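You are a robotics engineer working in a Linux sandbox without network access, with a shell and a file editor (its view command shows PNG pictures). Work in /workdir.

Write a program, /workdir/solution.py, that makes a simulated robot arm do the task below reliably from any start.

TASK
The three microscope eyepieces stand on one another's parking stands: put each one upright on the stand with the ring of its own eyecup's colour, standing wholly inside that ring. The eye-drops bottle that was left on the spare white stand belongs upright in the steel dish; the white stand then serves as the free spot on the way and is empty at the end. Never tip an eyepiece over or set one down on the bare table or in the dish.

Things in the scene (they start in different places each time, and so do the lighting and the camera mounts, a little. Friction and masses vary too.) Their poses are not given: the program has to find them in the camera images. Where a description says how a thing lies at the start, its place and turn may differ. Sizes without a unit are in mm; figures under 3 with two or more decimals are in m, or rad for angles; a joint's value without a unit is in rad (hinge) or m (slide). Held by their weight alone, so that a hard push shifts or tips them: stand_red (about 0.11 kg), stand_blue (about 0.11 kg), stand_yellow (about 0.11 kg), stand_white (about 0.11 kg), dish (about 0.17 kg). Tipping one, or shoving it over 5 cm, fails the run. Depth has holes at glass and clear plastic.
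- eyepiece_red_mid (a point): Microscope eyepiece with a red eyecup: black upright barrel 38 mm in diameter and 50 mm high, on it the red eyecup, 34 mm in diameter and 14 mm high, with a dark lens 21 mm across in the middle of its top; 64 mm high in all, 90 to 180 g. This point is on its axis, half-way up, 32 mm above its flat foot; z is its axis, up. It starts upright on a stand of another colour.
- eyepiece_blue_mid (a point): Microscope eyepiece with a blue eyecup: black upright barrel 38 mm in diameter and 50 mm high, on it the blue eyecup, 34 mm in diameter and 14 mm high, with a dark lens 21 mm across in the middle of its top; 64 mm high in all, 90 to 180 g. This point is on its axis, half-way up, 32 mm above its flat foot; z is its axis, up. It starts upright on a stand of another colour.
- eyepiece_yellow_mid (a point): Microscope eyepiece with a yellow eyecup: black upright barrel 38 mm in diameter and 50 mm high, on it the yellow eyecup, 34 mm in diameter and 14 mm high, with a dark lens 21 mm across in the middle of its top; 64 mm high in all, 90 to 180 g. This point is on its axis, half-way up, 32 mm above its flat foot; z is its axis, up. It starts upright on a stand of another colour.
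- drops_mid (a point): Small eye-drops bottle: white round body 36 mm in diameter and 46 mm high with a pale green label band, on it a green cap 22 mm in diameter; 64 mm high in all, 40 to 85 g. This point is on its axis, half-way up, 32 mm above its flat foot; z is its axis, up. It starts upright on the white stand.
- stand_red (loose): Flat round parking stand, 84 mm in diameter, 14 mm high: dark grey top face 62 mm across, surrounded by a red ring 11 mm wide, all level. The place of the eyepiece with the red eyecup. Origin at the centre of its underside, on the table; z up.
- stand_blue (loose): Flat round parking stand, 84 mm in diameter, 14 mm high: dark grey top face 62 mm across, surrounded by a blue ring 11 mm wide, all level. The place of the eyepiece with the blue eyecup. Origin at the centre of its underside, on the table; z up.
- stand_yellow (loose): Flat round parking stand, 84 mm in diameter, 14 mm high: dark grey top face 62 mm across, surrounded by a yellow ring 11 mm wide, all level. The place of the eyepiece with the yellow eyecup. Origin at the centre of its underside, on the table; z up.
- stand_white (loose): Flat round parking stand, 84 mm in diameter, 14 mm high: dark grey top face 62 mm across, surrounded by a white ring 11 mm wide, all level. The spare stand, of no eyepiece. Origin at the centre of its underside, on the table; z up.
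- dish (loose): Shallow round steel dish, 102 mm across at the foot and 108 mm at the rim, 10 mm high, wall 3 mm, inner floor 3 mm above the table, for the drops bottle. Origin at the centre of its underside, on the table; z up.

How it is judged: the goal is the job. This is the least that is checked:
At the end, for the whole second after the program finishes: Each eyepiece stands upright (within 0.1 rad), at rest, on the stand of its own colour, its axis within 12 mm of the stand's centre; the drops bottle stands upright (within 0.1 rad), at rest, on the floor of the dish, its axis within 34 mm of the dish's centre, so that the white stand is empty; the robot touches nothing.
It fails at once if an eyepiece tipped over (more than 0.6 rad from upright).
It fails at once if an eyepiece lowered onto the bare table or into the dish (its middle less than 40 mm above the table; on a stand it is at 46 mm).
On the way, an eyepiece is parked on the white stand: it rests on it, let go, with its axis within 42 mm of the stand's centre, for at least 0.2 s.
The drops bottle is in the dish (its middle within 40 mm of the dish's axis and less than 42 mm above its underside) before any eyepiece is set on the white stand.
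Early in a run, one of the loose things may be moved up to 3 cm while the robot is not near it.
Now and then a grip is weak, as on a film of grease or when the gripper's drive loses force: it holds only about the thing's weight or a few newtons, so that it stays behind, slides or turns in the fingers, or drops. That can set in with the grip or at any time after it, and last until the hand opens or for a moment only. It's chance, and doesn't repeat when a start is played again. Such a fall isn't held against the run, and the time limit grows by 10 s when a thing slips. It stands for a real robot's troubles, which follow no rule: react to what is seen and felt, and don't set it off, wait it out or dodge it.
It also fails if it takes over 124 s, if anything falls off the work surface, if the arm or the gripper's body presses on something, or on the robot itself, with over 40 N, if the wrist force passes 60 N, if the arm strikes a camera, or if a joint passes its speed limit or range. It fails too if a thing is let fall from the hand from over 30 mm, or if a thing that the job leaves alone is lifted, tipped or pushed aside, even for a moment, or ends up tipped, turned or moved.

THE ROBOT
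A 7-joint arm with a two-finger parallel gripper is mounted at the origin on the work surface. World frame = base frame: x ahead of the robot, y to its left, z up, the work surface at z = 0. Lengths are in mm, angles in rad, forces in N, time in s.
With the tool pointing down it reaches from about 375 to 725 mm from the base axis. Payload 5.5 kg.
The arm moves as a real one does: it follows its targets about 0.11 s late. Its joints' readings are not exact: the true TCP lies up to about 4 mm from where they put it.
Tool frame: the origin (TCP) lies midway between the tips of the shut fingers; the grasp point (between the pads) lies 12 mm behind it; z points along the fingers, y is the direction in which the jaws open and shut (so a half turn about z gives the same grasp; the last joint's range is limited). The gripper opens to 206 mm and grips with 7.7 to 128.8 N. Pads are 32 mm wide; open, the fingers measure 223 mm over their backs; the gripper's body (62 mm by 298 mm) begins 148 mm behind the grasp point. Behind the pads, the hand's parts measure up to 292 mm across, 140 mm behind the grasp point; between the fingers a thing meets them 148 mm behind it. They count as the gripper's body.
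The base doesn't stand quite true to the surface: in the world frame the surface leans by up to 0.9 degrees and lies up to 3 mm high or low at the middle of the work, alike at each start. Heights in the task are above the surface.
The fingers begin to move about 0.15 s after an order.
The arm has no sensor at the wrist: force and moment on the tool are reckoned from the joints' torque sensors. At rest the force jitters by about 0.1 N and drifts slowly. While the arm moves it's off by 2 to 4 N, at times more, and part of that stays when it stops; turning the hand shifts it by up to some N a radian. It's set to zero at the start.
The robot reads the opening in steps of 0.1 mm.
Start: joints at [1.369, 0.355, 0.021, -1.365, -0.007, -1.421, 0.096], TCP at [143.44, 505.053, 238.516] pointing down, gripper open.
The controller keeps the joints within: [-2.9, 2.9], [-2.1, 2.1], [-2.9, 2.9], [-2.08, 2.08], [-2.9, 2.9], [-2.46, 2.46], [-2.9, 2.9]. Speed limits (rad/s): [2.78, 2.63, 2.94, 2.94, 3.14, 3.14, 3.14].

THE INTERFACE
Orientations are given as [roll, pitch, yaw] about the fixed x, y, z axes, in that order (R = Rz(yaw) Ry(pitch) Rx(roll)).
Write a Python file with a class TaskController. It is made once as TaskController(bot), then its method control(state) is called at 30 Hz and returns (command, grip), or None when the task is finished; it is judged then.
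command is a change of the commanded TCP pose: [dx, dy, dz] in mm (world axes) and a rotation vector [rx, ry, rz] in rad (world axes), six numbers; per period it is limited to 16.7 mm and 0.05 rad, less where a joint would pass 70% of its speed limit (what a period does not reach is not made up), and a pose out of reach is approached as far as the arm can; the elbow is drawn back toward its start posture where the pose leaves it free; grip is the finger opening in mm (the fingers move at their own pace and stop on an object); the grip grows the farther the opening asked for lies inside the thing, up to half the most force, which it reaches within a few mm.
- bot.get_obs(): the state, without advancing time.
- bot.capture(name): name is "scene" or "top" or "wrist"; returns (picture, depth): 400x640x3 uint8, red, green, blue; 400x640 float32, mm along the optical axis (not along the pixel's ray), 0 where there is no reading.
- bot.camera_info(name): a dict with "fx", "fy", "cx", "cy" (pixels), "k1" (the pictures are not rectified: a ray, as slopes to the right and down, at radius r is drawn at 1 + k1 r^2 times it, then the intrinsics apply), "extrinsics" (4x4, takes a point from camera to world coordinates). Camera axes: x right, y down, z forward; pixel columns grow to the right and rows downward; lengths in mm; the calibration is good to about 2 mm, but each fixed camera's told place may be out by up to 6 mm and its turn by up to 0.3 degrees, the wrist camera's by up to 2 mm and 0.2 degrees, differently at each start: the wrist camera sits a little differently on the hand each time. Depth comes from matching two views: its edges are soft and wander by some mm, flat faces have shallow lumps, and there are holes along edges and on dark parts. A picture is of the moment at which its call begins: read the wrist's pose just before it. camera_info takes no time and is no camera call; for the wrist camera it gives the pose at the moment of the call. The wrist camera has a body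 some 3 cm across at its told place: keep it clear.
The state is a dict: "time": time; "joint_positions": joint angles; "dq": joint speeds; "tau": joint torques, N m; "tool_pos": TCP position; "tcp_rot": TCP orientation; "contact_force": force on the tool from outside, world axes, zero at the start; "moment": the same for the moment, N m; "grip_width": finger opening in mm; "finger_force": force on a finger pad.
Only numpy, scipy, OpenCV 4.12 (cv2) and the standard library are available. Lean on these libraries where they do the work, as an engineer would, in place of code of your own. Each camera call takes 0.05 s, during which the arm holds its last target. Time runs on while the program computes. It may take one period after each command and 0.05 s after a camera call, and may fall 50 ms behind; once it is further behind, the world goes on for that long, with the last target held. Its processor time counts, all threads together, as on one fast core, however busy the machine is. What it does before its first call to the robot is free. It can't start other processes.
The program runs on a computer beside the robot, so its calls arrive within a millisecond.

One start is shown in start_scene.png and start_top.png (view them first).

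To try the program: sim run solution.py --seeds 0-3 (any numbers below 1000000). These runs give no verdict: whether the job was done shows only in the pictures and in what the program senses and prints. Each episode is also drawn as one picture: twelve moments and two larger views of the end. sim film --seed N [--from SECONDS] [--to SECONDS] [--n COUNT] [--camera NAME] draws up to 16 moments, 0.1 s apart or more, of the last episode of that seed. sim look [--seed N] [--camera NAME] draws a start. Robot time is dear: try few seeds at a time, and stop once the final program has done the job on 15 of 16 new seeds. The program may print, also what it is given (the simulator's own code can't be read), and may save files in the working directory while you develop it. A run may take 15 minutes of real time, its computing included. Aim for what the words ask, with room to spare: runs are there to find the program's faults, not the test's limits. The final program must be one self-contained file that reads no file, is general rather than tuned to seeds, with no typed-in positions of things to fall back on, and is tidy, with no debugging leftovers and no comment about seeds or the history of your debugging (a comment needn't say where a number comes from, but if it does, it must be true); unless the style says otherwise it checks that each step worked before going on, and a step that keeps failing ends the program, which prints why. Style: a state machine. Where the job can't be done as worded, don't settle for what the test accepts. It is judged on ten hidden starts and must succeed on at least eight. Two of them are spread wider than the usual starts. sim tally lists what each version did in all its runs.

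View /workdir/start_scene.png

View /workdir/start_top.png

```bash
cd /workdir; ls -la; sim --help; sim run --help; sim look --help; nproc; python3 -c "import matplotlib; print(1)"
```

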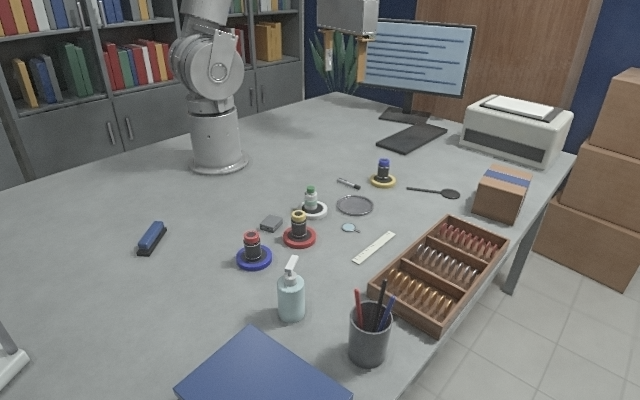

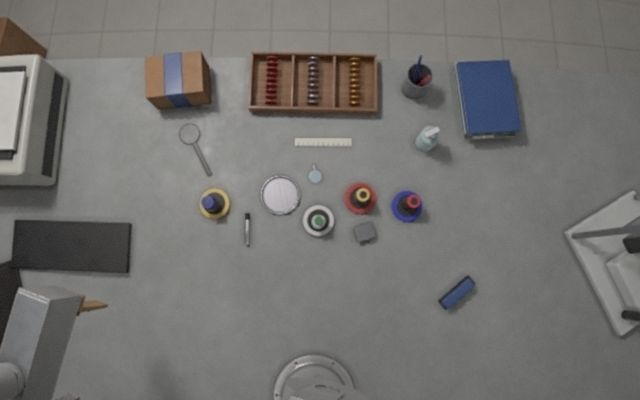

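```text
total 644
drwxr-xr-x  3 agent agent   4096 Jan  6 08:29 .
drwxr-xr-x 23 root  root    4096 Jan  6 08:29 ..
drwxr-xr-x  2 agent agent   4096 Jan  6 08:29 pics
-rw-r--r--  1 agent agent 347959 Jan  1  1970 start_scene.png
-rw-r--r--  1 agent agent 296138 Jan  1  1970 start_top.png
usage: sim [-h] {run,look,film,tally} ...

positional arguments:
  {run,look,film,tally}

options:
  -h, --help            show this help message and exit
usage: sim run [-h] [--seeds SEEDS] [--film] program

positional arguments:
  program

options:
  -h, --help     show this help message and exit
  --seeds SEEDS
  --film
usage: sim look [-h] [--seed SEED] [--camera CAMERA]

options:
  -h, --help       show this help message and exit
  --seed SEED
  --camera CAMERA
4
Traceback (most recent call last):
  File "<string>", line 1, in <module>
    import matplotlib; print(1)
    ^^^^^^^^^^^^^^^^^
ModuleNotFoundError: No module named 'matplotlib'
```

```bash
cd /workdir; mkdir -p d; cat > probe.py <<'E'
import numpy as np, pickle, time, os
class TaskController:
    def __init__(s,bot):
        s.bot=bot; s.n=0
    def control(s,st):
        d={'st':st}
        for c in ('top','scene','wrist'):
            d[c]=(s.bot.camera_info(c),)+tuple(s.bot.capture(c))
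        if not os.path.exists('d/printed'):
            np.set_printoptions(precision=3,suppress=True)
            print(st)
            for c in ('top','scene','wrist'): print(d[c][0])
            open('d/printed','w')
        pickle.dump(d,open('d/p_%d.pkl'%(time.time_ns()),'wb'))
        return None
E
sim run probe.py --seeds 0-7; ls d pics
```

```text
seed 0: ran (1.45 s)
  peaks (forces smoothed over 0.04 s; joint_speed as a share of its limit): {'wrist_N': 0.09, 'joint_speed': 0.0}
seed 1: ran (1.45 s)
  peaks (forces smoothed over 0.04 s; joint_speed as a share of its limit): {'wrist_N': 0.09, 'joint_speed': 0.0}
  printed:
    {'time': 0.0, 'joint_positions': array([ 1.368,  0.355,  0.021, -1.366, -0.007, -1.421,  0.095]), 'dq': array([-0.001, -0.   ,  0.001,  0.001,  0.   ,  0.001,  0.001]), 'tau': array([  0.336, -63.409,  -3.286,  38.079,  -2.102,   0.107,   0.021]), 'tool_pos': array([143.307, 504.668, 238.099]), 'tcp_rot': array([-3.142,  0.001,  1.294]), 'contact_force': array([0., 0., 0.]), 'moment': array([ 0.002, -0.006,  0.002]), 'finger_force': 0.0, 'grip_width': 205.547}
    {'fx': 443.0369965583489, 'fy': 443.0369965583489, 'cx': 317.3063256785867, 'cy': 201.57516366222063, 'k1': -0.12221615577860252, 'extrinsics': array([[  -0.02 ,   -0.989,    0.145,  341.354],
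           [  -1.   ,    0.019,   -0.009,    4.758],
           [   0.006,   -0.146,   -0.989, 1212.1  ],
           [   0.   ,    0.   ,    0.   ,    1.   ]])}
    {'fx': 370.0954653081011, 'fy': 370.0954653081011, 'cx': 322.2730502516936, 'cy': 200.68724536482708, 'k1': -0.07651592865538738, 'extrinsics': array([[   0.748,    0.34 ,   -0.57 , 1072.906],
           [   0.664,   -0.375,    0.647, -645.067],
           [   0.007,   -0.863,   -0.506,  555.858],
           [   0.   ,    0.   ,    0.   ,    1.   ]])}
    {'fx': 378.88663554281607, 'fy': 378.88663554281607, 'cx': 310.0784448438499, 'cy': 202.0345477250277, 'k1': -0.006333693651624878, 'extrinsics': array([[  0.962,  -0.268,  -0.049, 163.755],
           [ -0.272,  -0.946,  -0.174, 569.487],
           [  0.   ,   0.181,  -0.983, 493.733],
           [  0.   ,   0.   ,   0.   ,   1.   ]])}
seed 2: ran (1.45 s)
  peaks (forces smoothed over 0.04 s; joint_speed as a share of its limit): {'wrist_N': 0.09, 'joint_speed': 0.0}
seed 3: ran (1.45 s)
  peaks (forces smoothed over 0.04 s; joint_speed as a share of its limit): {'wrist_N': 0.09, 'joint_speed': 0.0}
seed 4: ran (1.45 s)
  peaks (forces smoothed over 0.04 s; joint_speed as a share of its limit): {'wrist_N': 0.09, 'joint_speed': 0.0}
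seed 5: ran (1.45 s)
  peaks (forces smoothed over 0.04 s; joint_speed as a share of its limit): {'wrist_N': 0.09, 'joint_speed': 0.0}
seed 6: ran (1.45 s)
  peaks (forces smoothed over 0.04 s; joint_speed as a share of its limit): {'wrist_N': 0.09, 'joint_speed': 0.0}
seed 7: ran (1.45 s)
  peaks (forces smoothed over 0.04 s; joint_speed as a share of its limit): {'wrist_N': 0.09, 'joint_speed': 0.0}
8 run
d:
p_1799224277178720189.pkl
p_1799224277193053949.pkl
p_1799224277198791373.pkl
p_1799224277210628872.pkl
p_1799224280619884790.pkl
p_1799224280649012161.pkl
p_1799224280657641777.pkl
p_1799224280664132032.pkl
printed

pics:
```

```bash
cd /workdir; cat > v.py <<'E'
import pickle,glob,cv2,numpy as np
fs=sorted(glob.glob('d/p_*.pkl'))
D=[pickle.load(open(f,'rb')) for f in fs]
for c in ('top','scene'):
    ims=[d[c][1][...,::-1] for d in D]
    cv2.imwrite(f'd/{c}.png',np.vstack([np.hstack(ims[i:i+2]) for i in range(0,8,2)]))
d=D[0]
o=[]
for c in ('top','scene','wrist'):
    z=d[c][2]; lo,hi=np.percentile(z[z>0],[5,80])
    m=cv2.applyColorMap(np.clip((z-lo)/(hi-lo)*255,0,255).astype('u1'),cv2.COLORMAP_TURBO); m[z==0]=0
    o.append(np.hstack([d[c][1][...,::-1],m]))
cv2.imwrite('d/dep.png',np.vstack(o))
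np.set_printoptions(precision=3,suppress=True)
for d in D: print(d['st']['tool_pos'],d['st']['tcp_rot'],d['top'][0]['extrinsics'][:3,3],d['wrist'][0]['extrinsics'][:3,3], d['wrist'][0]['fx'])
E
python3 v.py
```

View /workdir/d/top.png

View /workdir/d/dep.png

```text
[143.307 504.668 238.099] [-3.142  0.001  1.294] [ 341.354    4.758 1212.1  ] [163.755 569.487 493.733] 378.88663554281607
[143.306 504.665 238.105] [-3.142  0.001  1.294] [ 358.986   -6.016 1191.249] [163.757 569.486 493.735] 378.88663554281607
[143.303 504.67  238.101] [-3.142  0.001  1.294] [ 365.775    4.975 1218.465] [163.756 569.488 493.734] 378.88663554281607
[143.304 504.675 238.102] [-3.142  0.001  1.294] [ 352.752   21.763 1217.316] [163.751 569.491 493.729] 378.88663554281607
[143.302 504.661 238.101] [-3.142  0.001  1.294] [ 351.361   16.515 1203.109] [163.753 569.49  493.731] 378.88663554281607
[143.305 504.673 238.103] [-3.142  0.001  1.294] [ 342.389   -8.312 1215.62 ] [163.755 569.486 493.733] 378.88663554281607
[143.307 504.658 238.096] [-3.142  0.001  1.294] [ 338.247   -4.822 1196.188] [163.754 569.488 493.732] 378.88663554281607
[143.315 504.67  238.105] [-3.142  0.001  1.294] [ 378.512   -9.458 1205.93 ] [163.756 569.488 493.733] 378.88663554281607
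```

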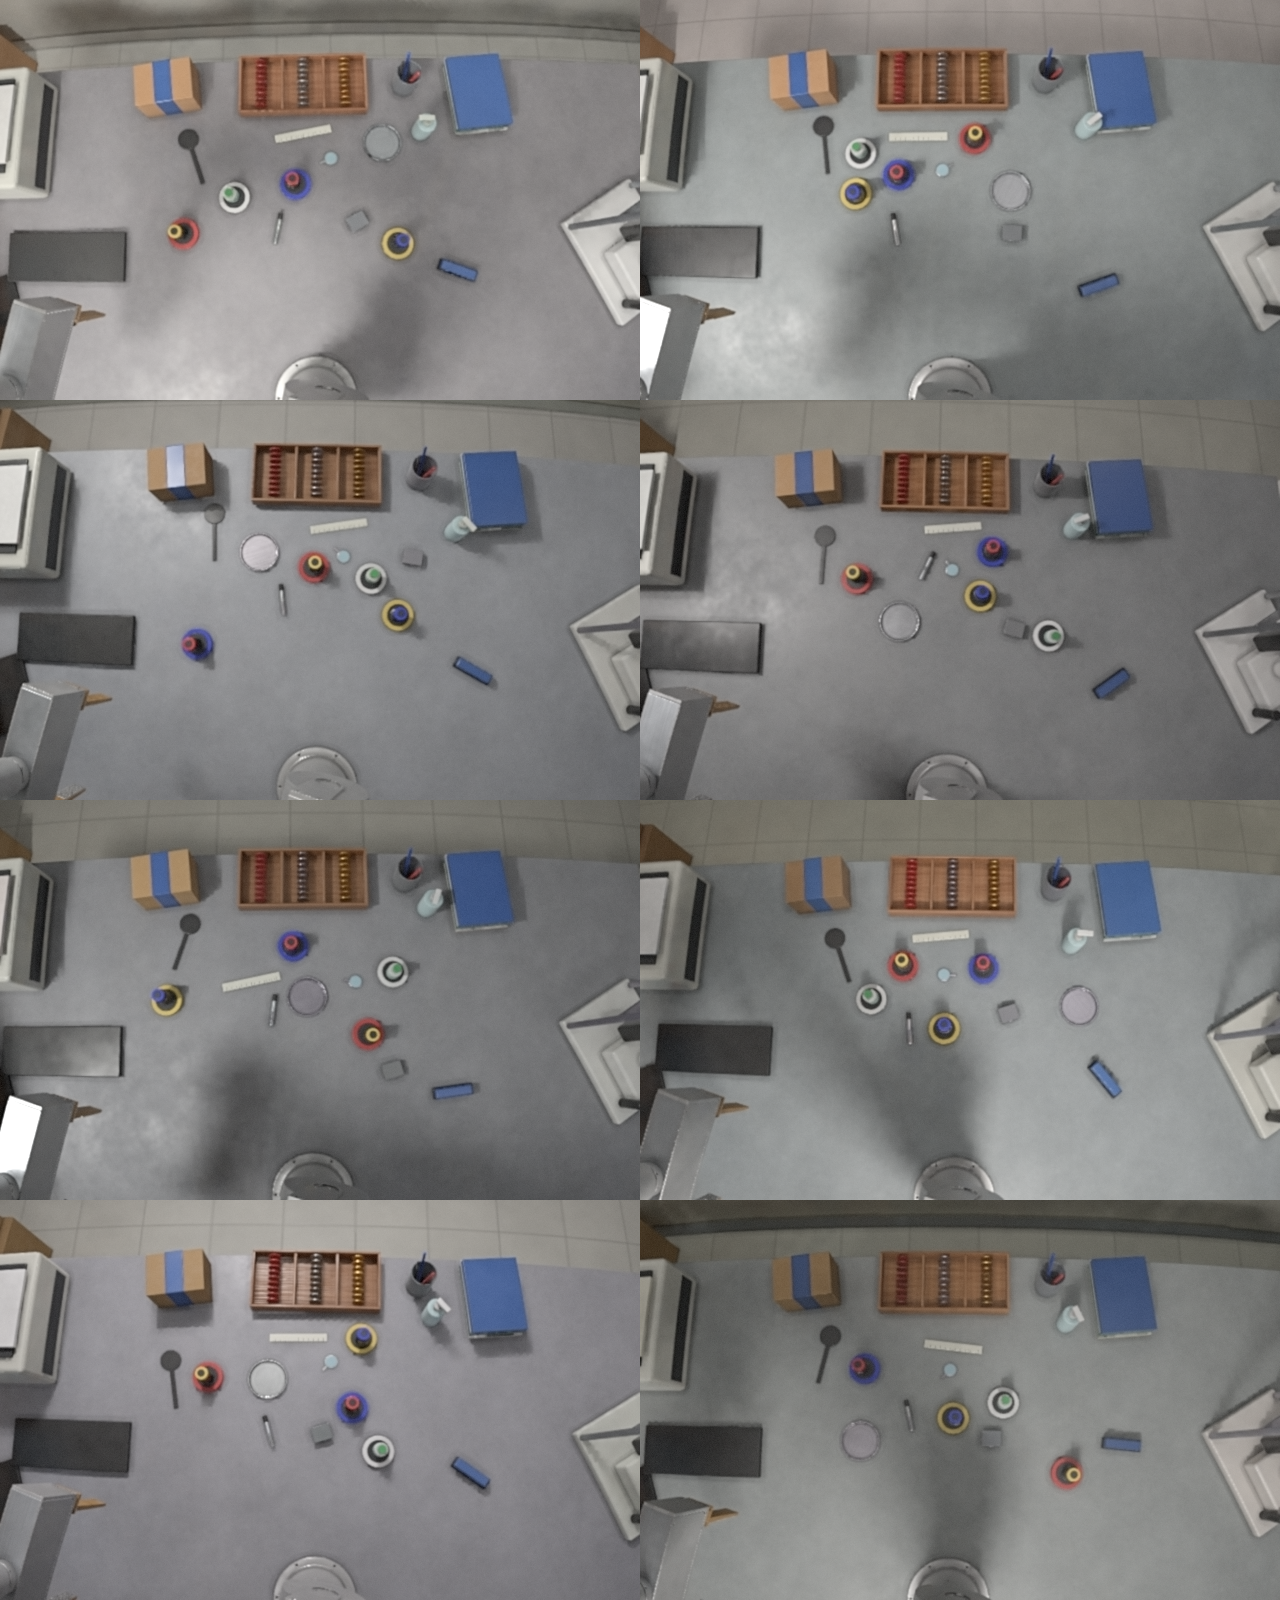

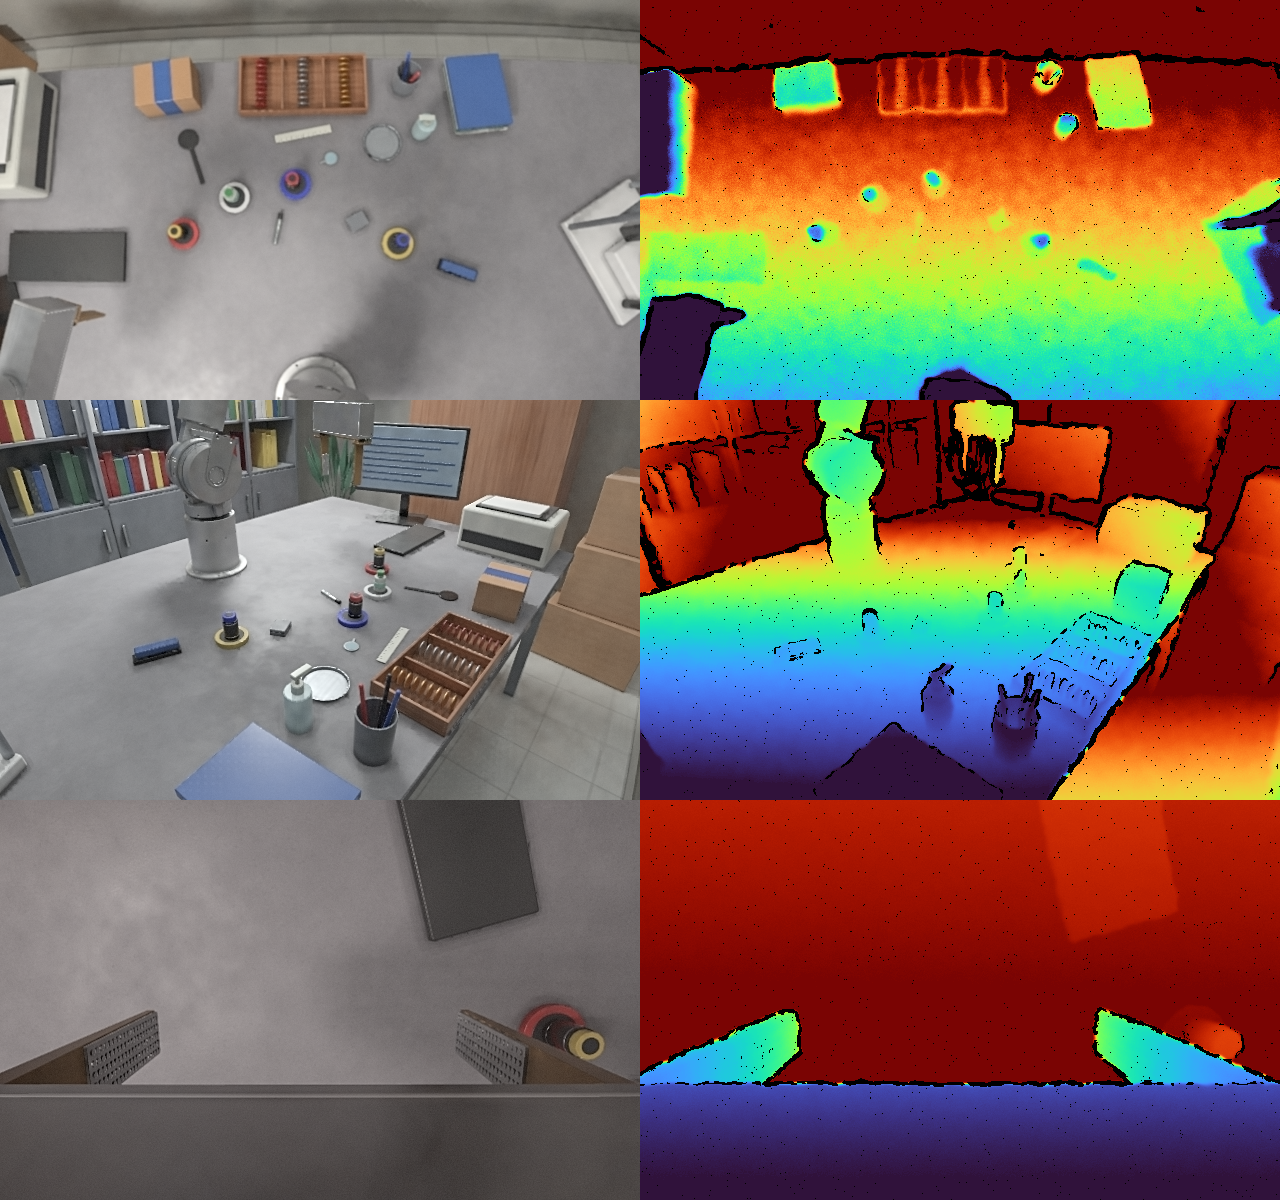

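```bash
cd /workdir; cat > v2.py <<'E'
import pickle,glob,cv2,numpy as np
fs=sorted(glob.glob('d/p_*.pkl'))
D=[pickle.load(open(f,'rb')) for f in fs]
np.set_printoptions(precision=4,suppress=True)
def cloud(i,z):
    K=np.array([[i['fx'],0,i['cx']],[0,i['fy'],i['cy']],[0,0,1]])
    uv=np.stack(np.meshgrid(np.arange(640.),np.arange(400.)),-1).reshape(-1,1,2)
    r=cv2.undistortPoints(uv,K,np.array([i['k1'],0,0,0])).reshape(-1,2)
    p=np.c_[r,np.ones(len(r))]*z.reshape(-1,1); E=i['extrinsics']
    return (p@E[:3,:3].T+E[:3,3])[z.ravel()>0]
out=[]
for d in D:
  for c in ('top','scene','wrist'):
    P=cloud(d[c][0],d[c][2]); P=P[(P[:,0]>100)&(P[:,0]<900)&(abs(P[:,1])<600)]
    Q=P[abs(P[:,2])<20]
    for t in (10,5,3,3):
        A=np.c_[Q[:,:2]-[550,0],np.ones(len(Q))]; w=np.linalg.lstsq(A,Q[:,2],rcond=None)[0]; Q=Q[abs(A@w-Q[:,2])<t]
    h=P[:,2]-np.c_[P[:,:2]-[550,0],np.ones(len(P))]@w
    m=(P[:,0]>600)&(P[:,1]<-150)&(P[:,1]>-450)
    print(c,w,h[m].max() if m.any() else None)
    if c!='wrist' and len(out)<4:
        H=np.zeros((200,300)); np.maximum.at(H,(((900-P[:,0])/4).astype(int),((600-P[:,1])/4).astype(int)),h)
        out.append(cv2.resize(cv2.applyColorMap(np.clip(H/200*255,0,255).astype('u1'),cv2.COLORMAP_TURBO),None,fx=2,fy=2,interpolation=0))
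cv2.imwrite('d/h.png',np.vstack([np.hstack(out[:2]),np.hstack(out[2:])]))
cv2.imwrite('d/z.png',np.vstack([cv2.resize(d['top'][1][100:270,150:480,::-1],None,fx=4,fy=4,interpolation=cv2.INTER_CUBIC) for d in D[:2]]))
E
python3 v2.py
```

View /workdir/d/h.png

View /workdir/d/z.png

```text
top [ 0.0057 -0.0049  0.3577] 125.41594085296535
scene [ 0.0079 -0.0055  1.4981] 144.7948639668214
wrist [ 0.0005 -0.0144 -0.0899] None
top [ 0.0061 -0.0082  8.2725] 125.99128126027864
scene [ 0.0015 -0.0049  6.3637] 149.34417825296293
wrist [-0.0014 -0.0134 -2.6751] None
top [ 0.0064 -0.0129  8.8077] 123.49271717347256
scene [ 0.0081 -0.0097 -1.8486] 141.51184535222717
wrist [-0.0003 -0.0144  1.8984] None
top [ 0.0102 -0.0091  5.8054] 126.64313525755576
scene [ 0.0072 -0.0029  1.9526] 143.21475759970795
wrist [ 0.0029 -0.0138 -0.8124] None
top [ 0.007  -0.0082  3.7157] 124.94347730867231
scene [ 0.0045 -0.0099  5.4596] 140.56116077870914
wrist [ 0.0015 -0.0135 -1.0773] None
top [ 0.0052 -0.0102  2.3283] 126.95685928639313
scene [ 0.0039 -0.0069  7.8105] 145.35459884755716
wrist [ 0.0007 -0.0143  0.5207] None
top [ 0.0113 -0.0102  0.6734] 123.42477166863436
scene [ 0.0036 -0.0075  5.9427] 146.5011115842009
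wrist [ 0.0019 -0.0157  0.2245] None
top [ 0.0076 -0.0138  8.3854] 124.6724307441452
scene [ 0.0085 -0.0077  3.5658] 143.37978673796258
wrist [ 0.     -0.0143  0.1754] None
```

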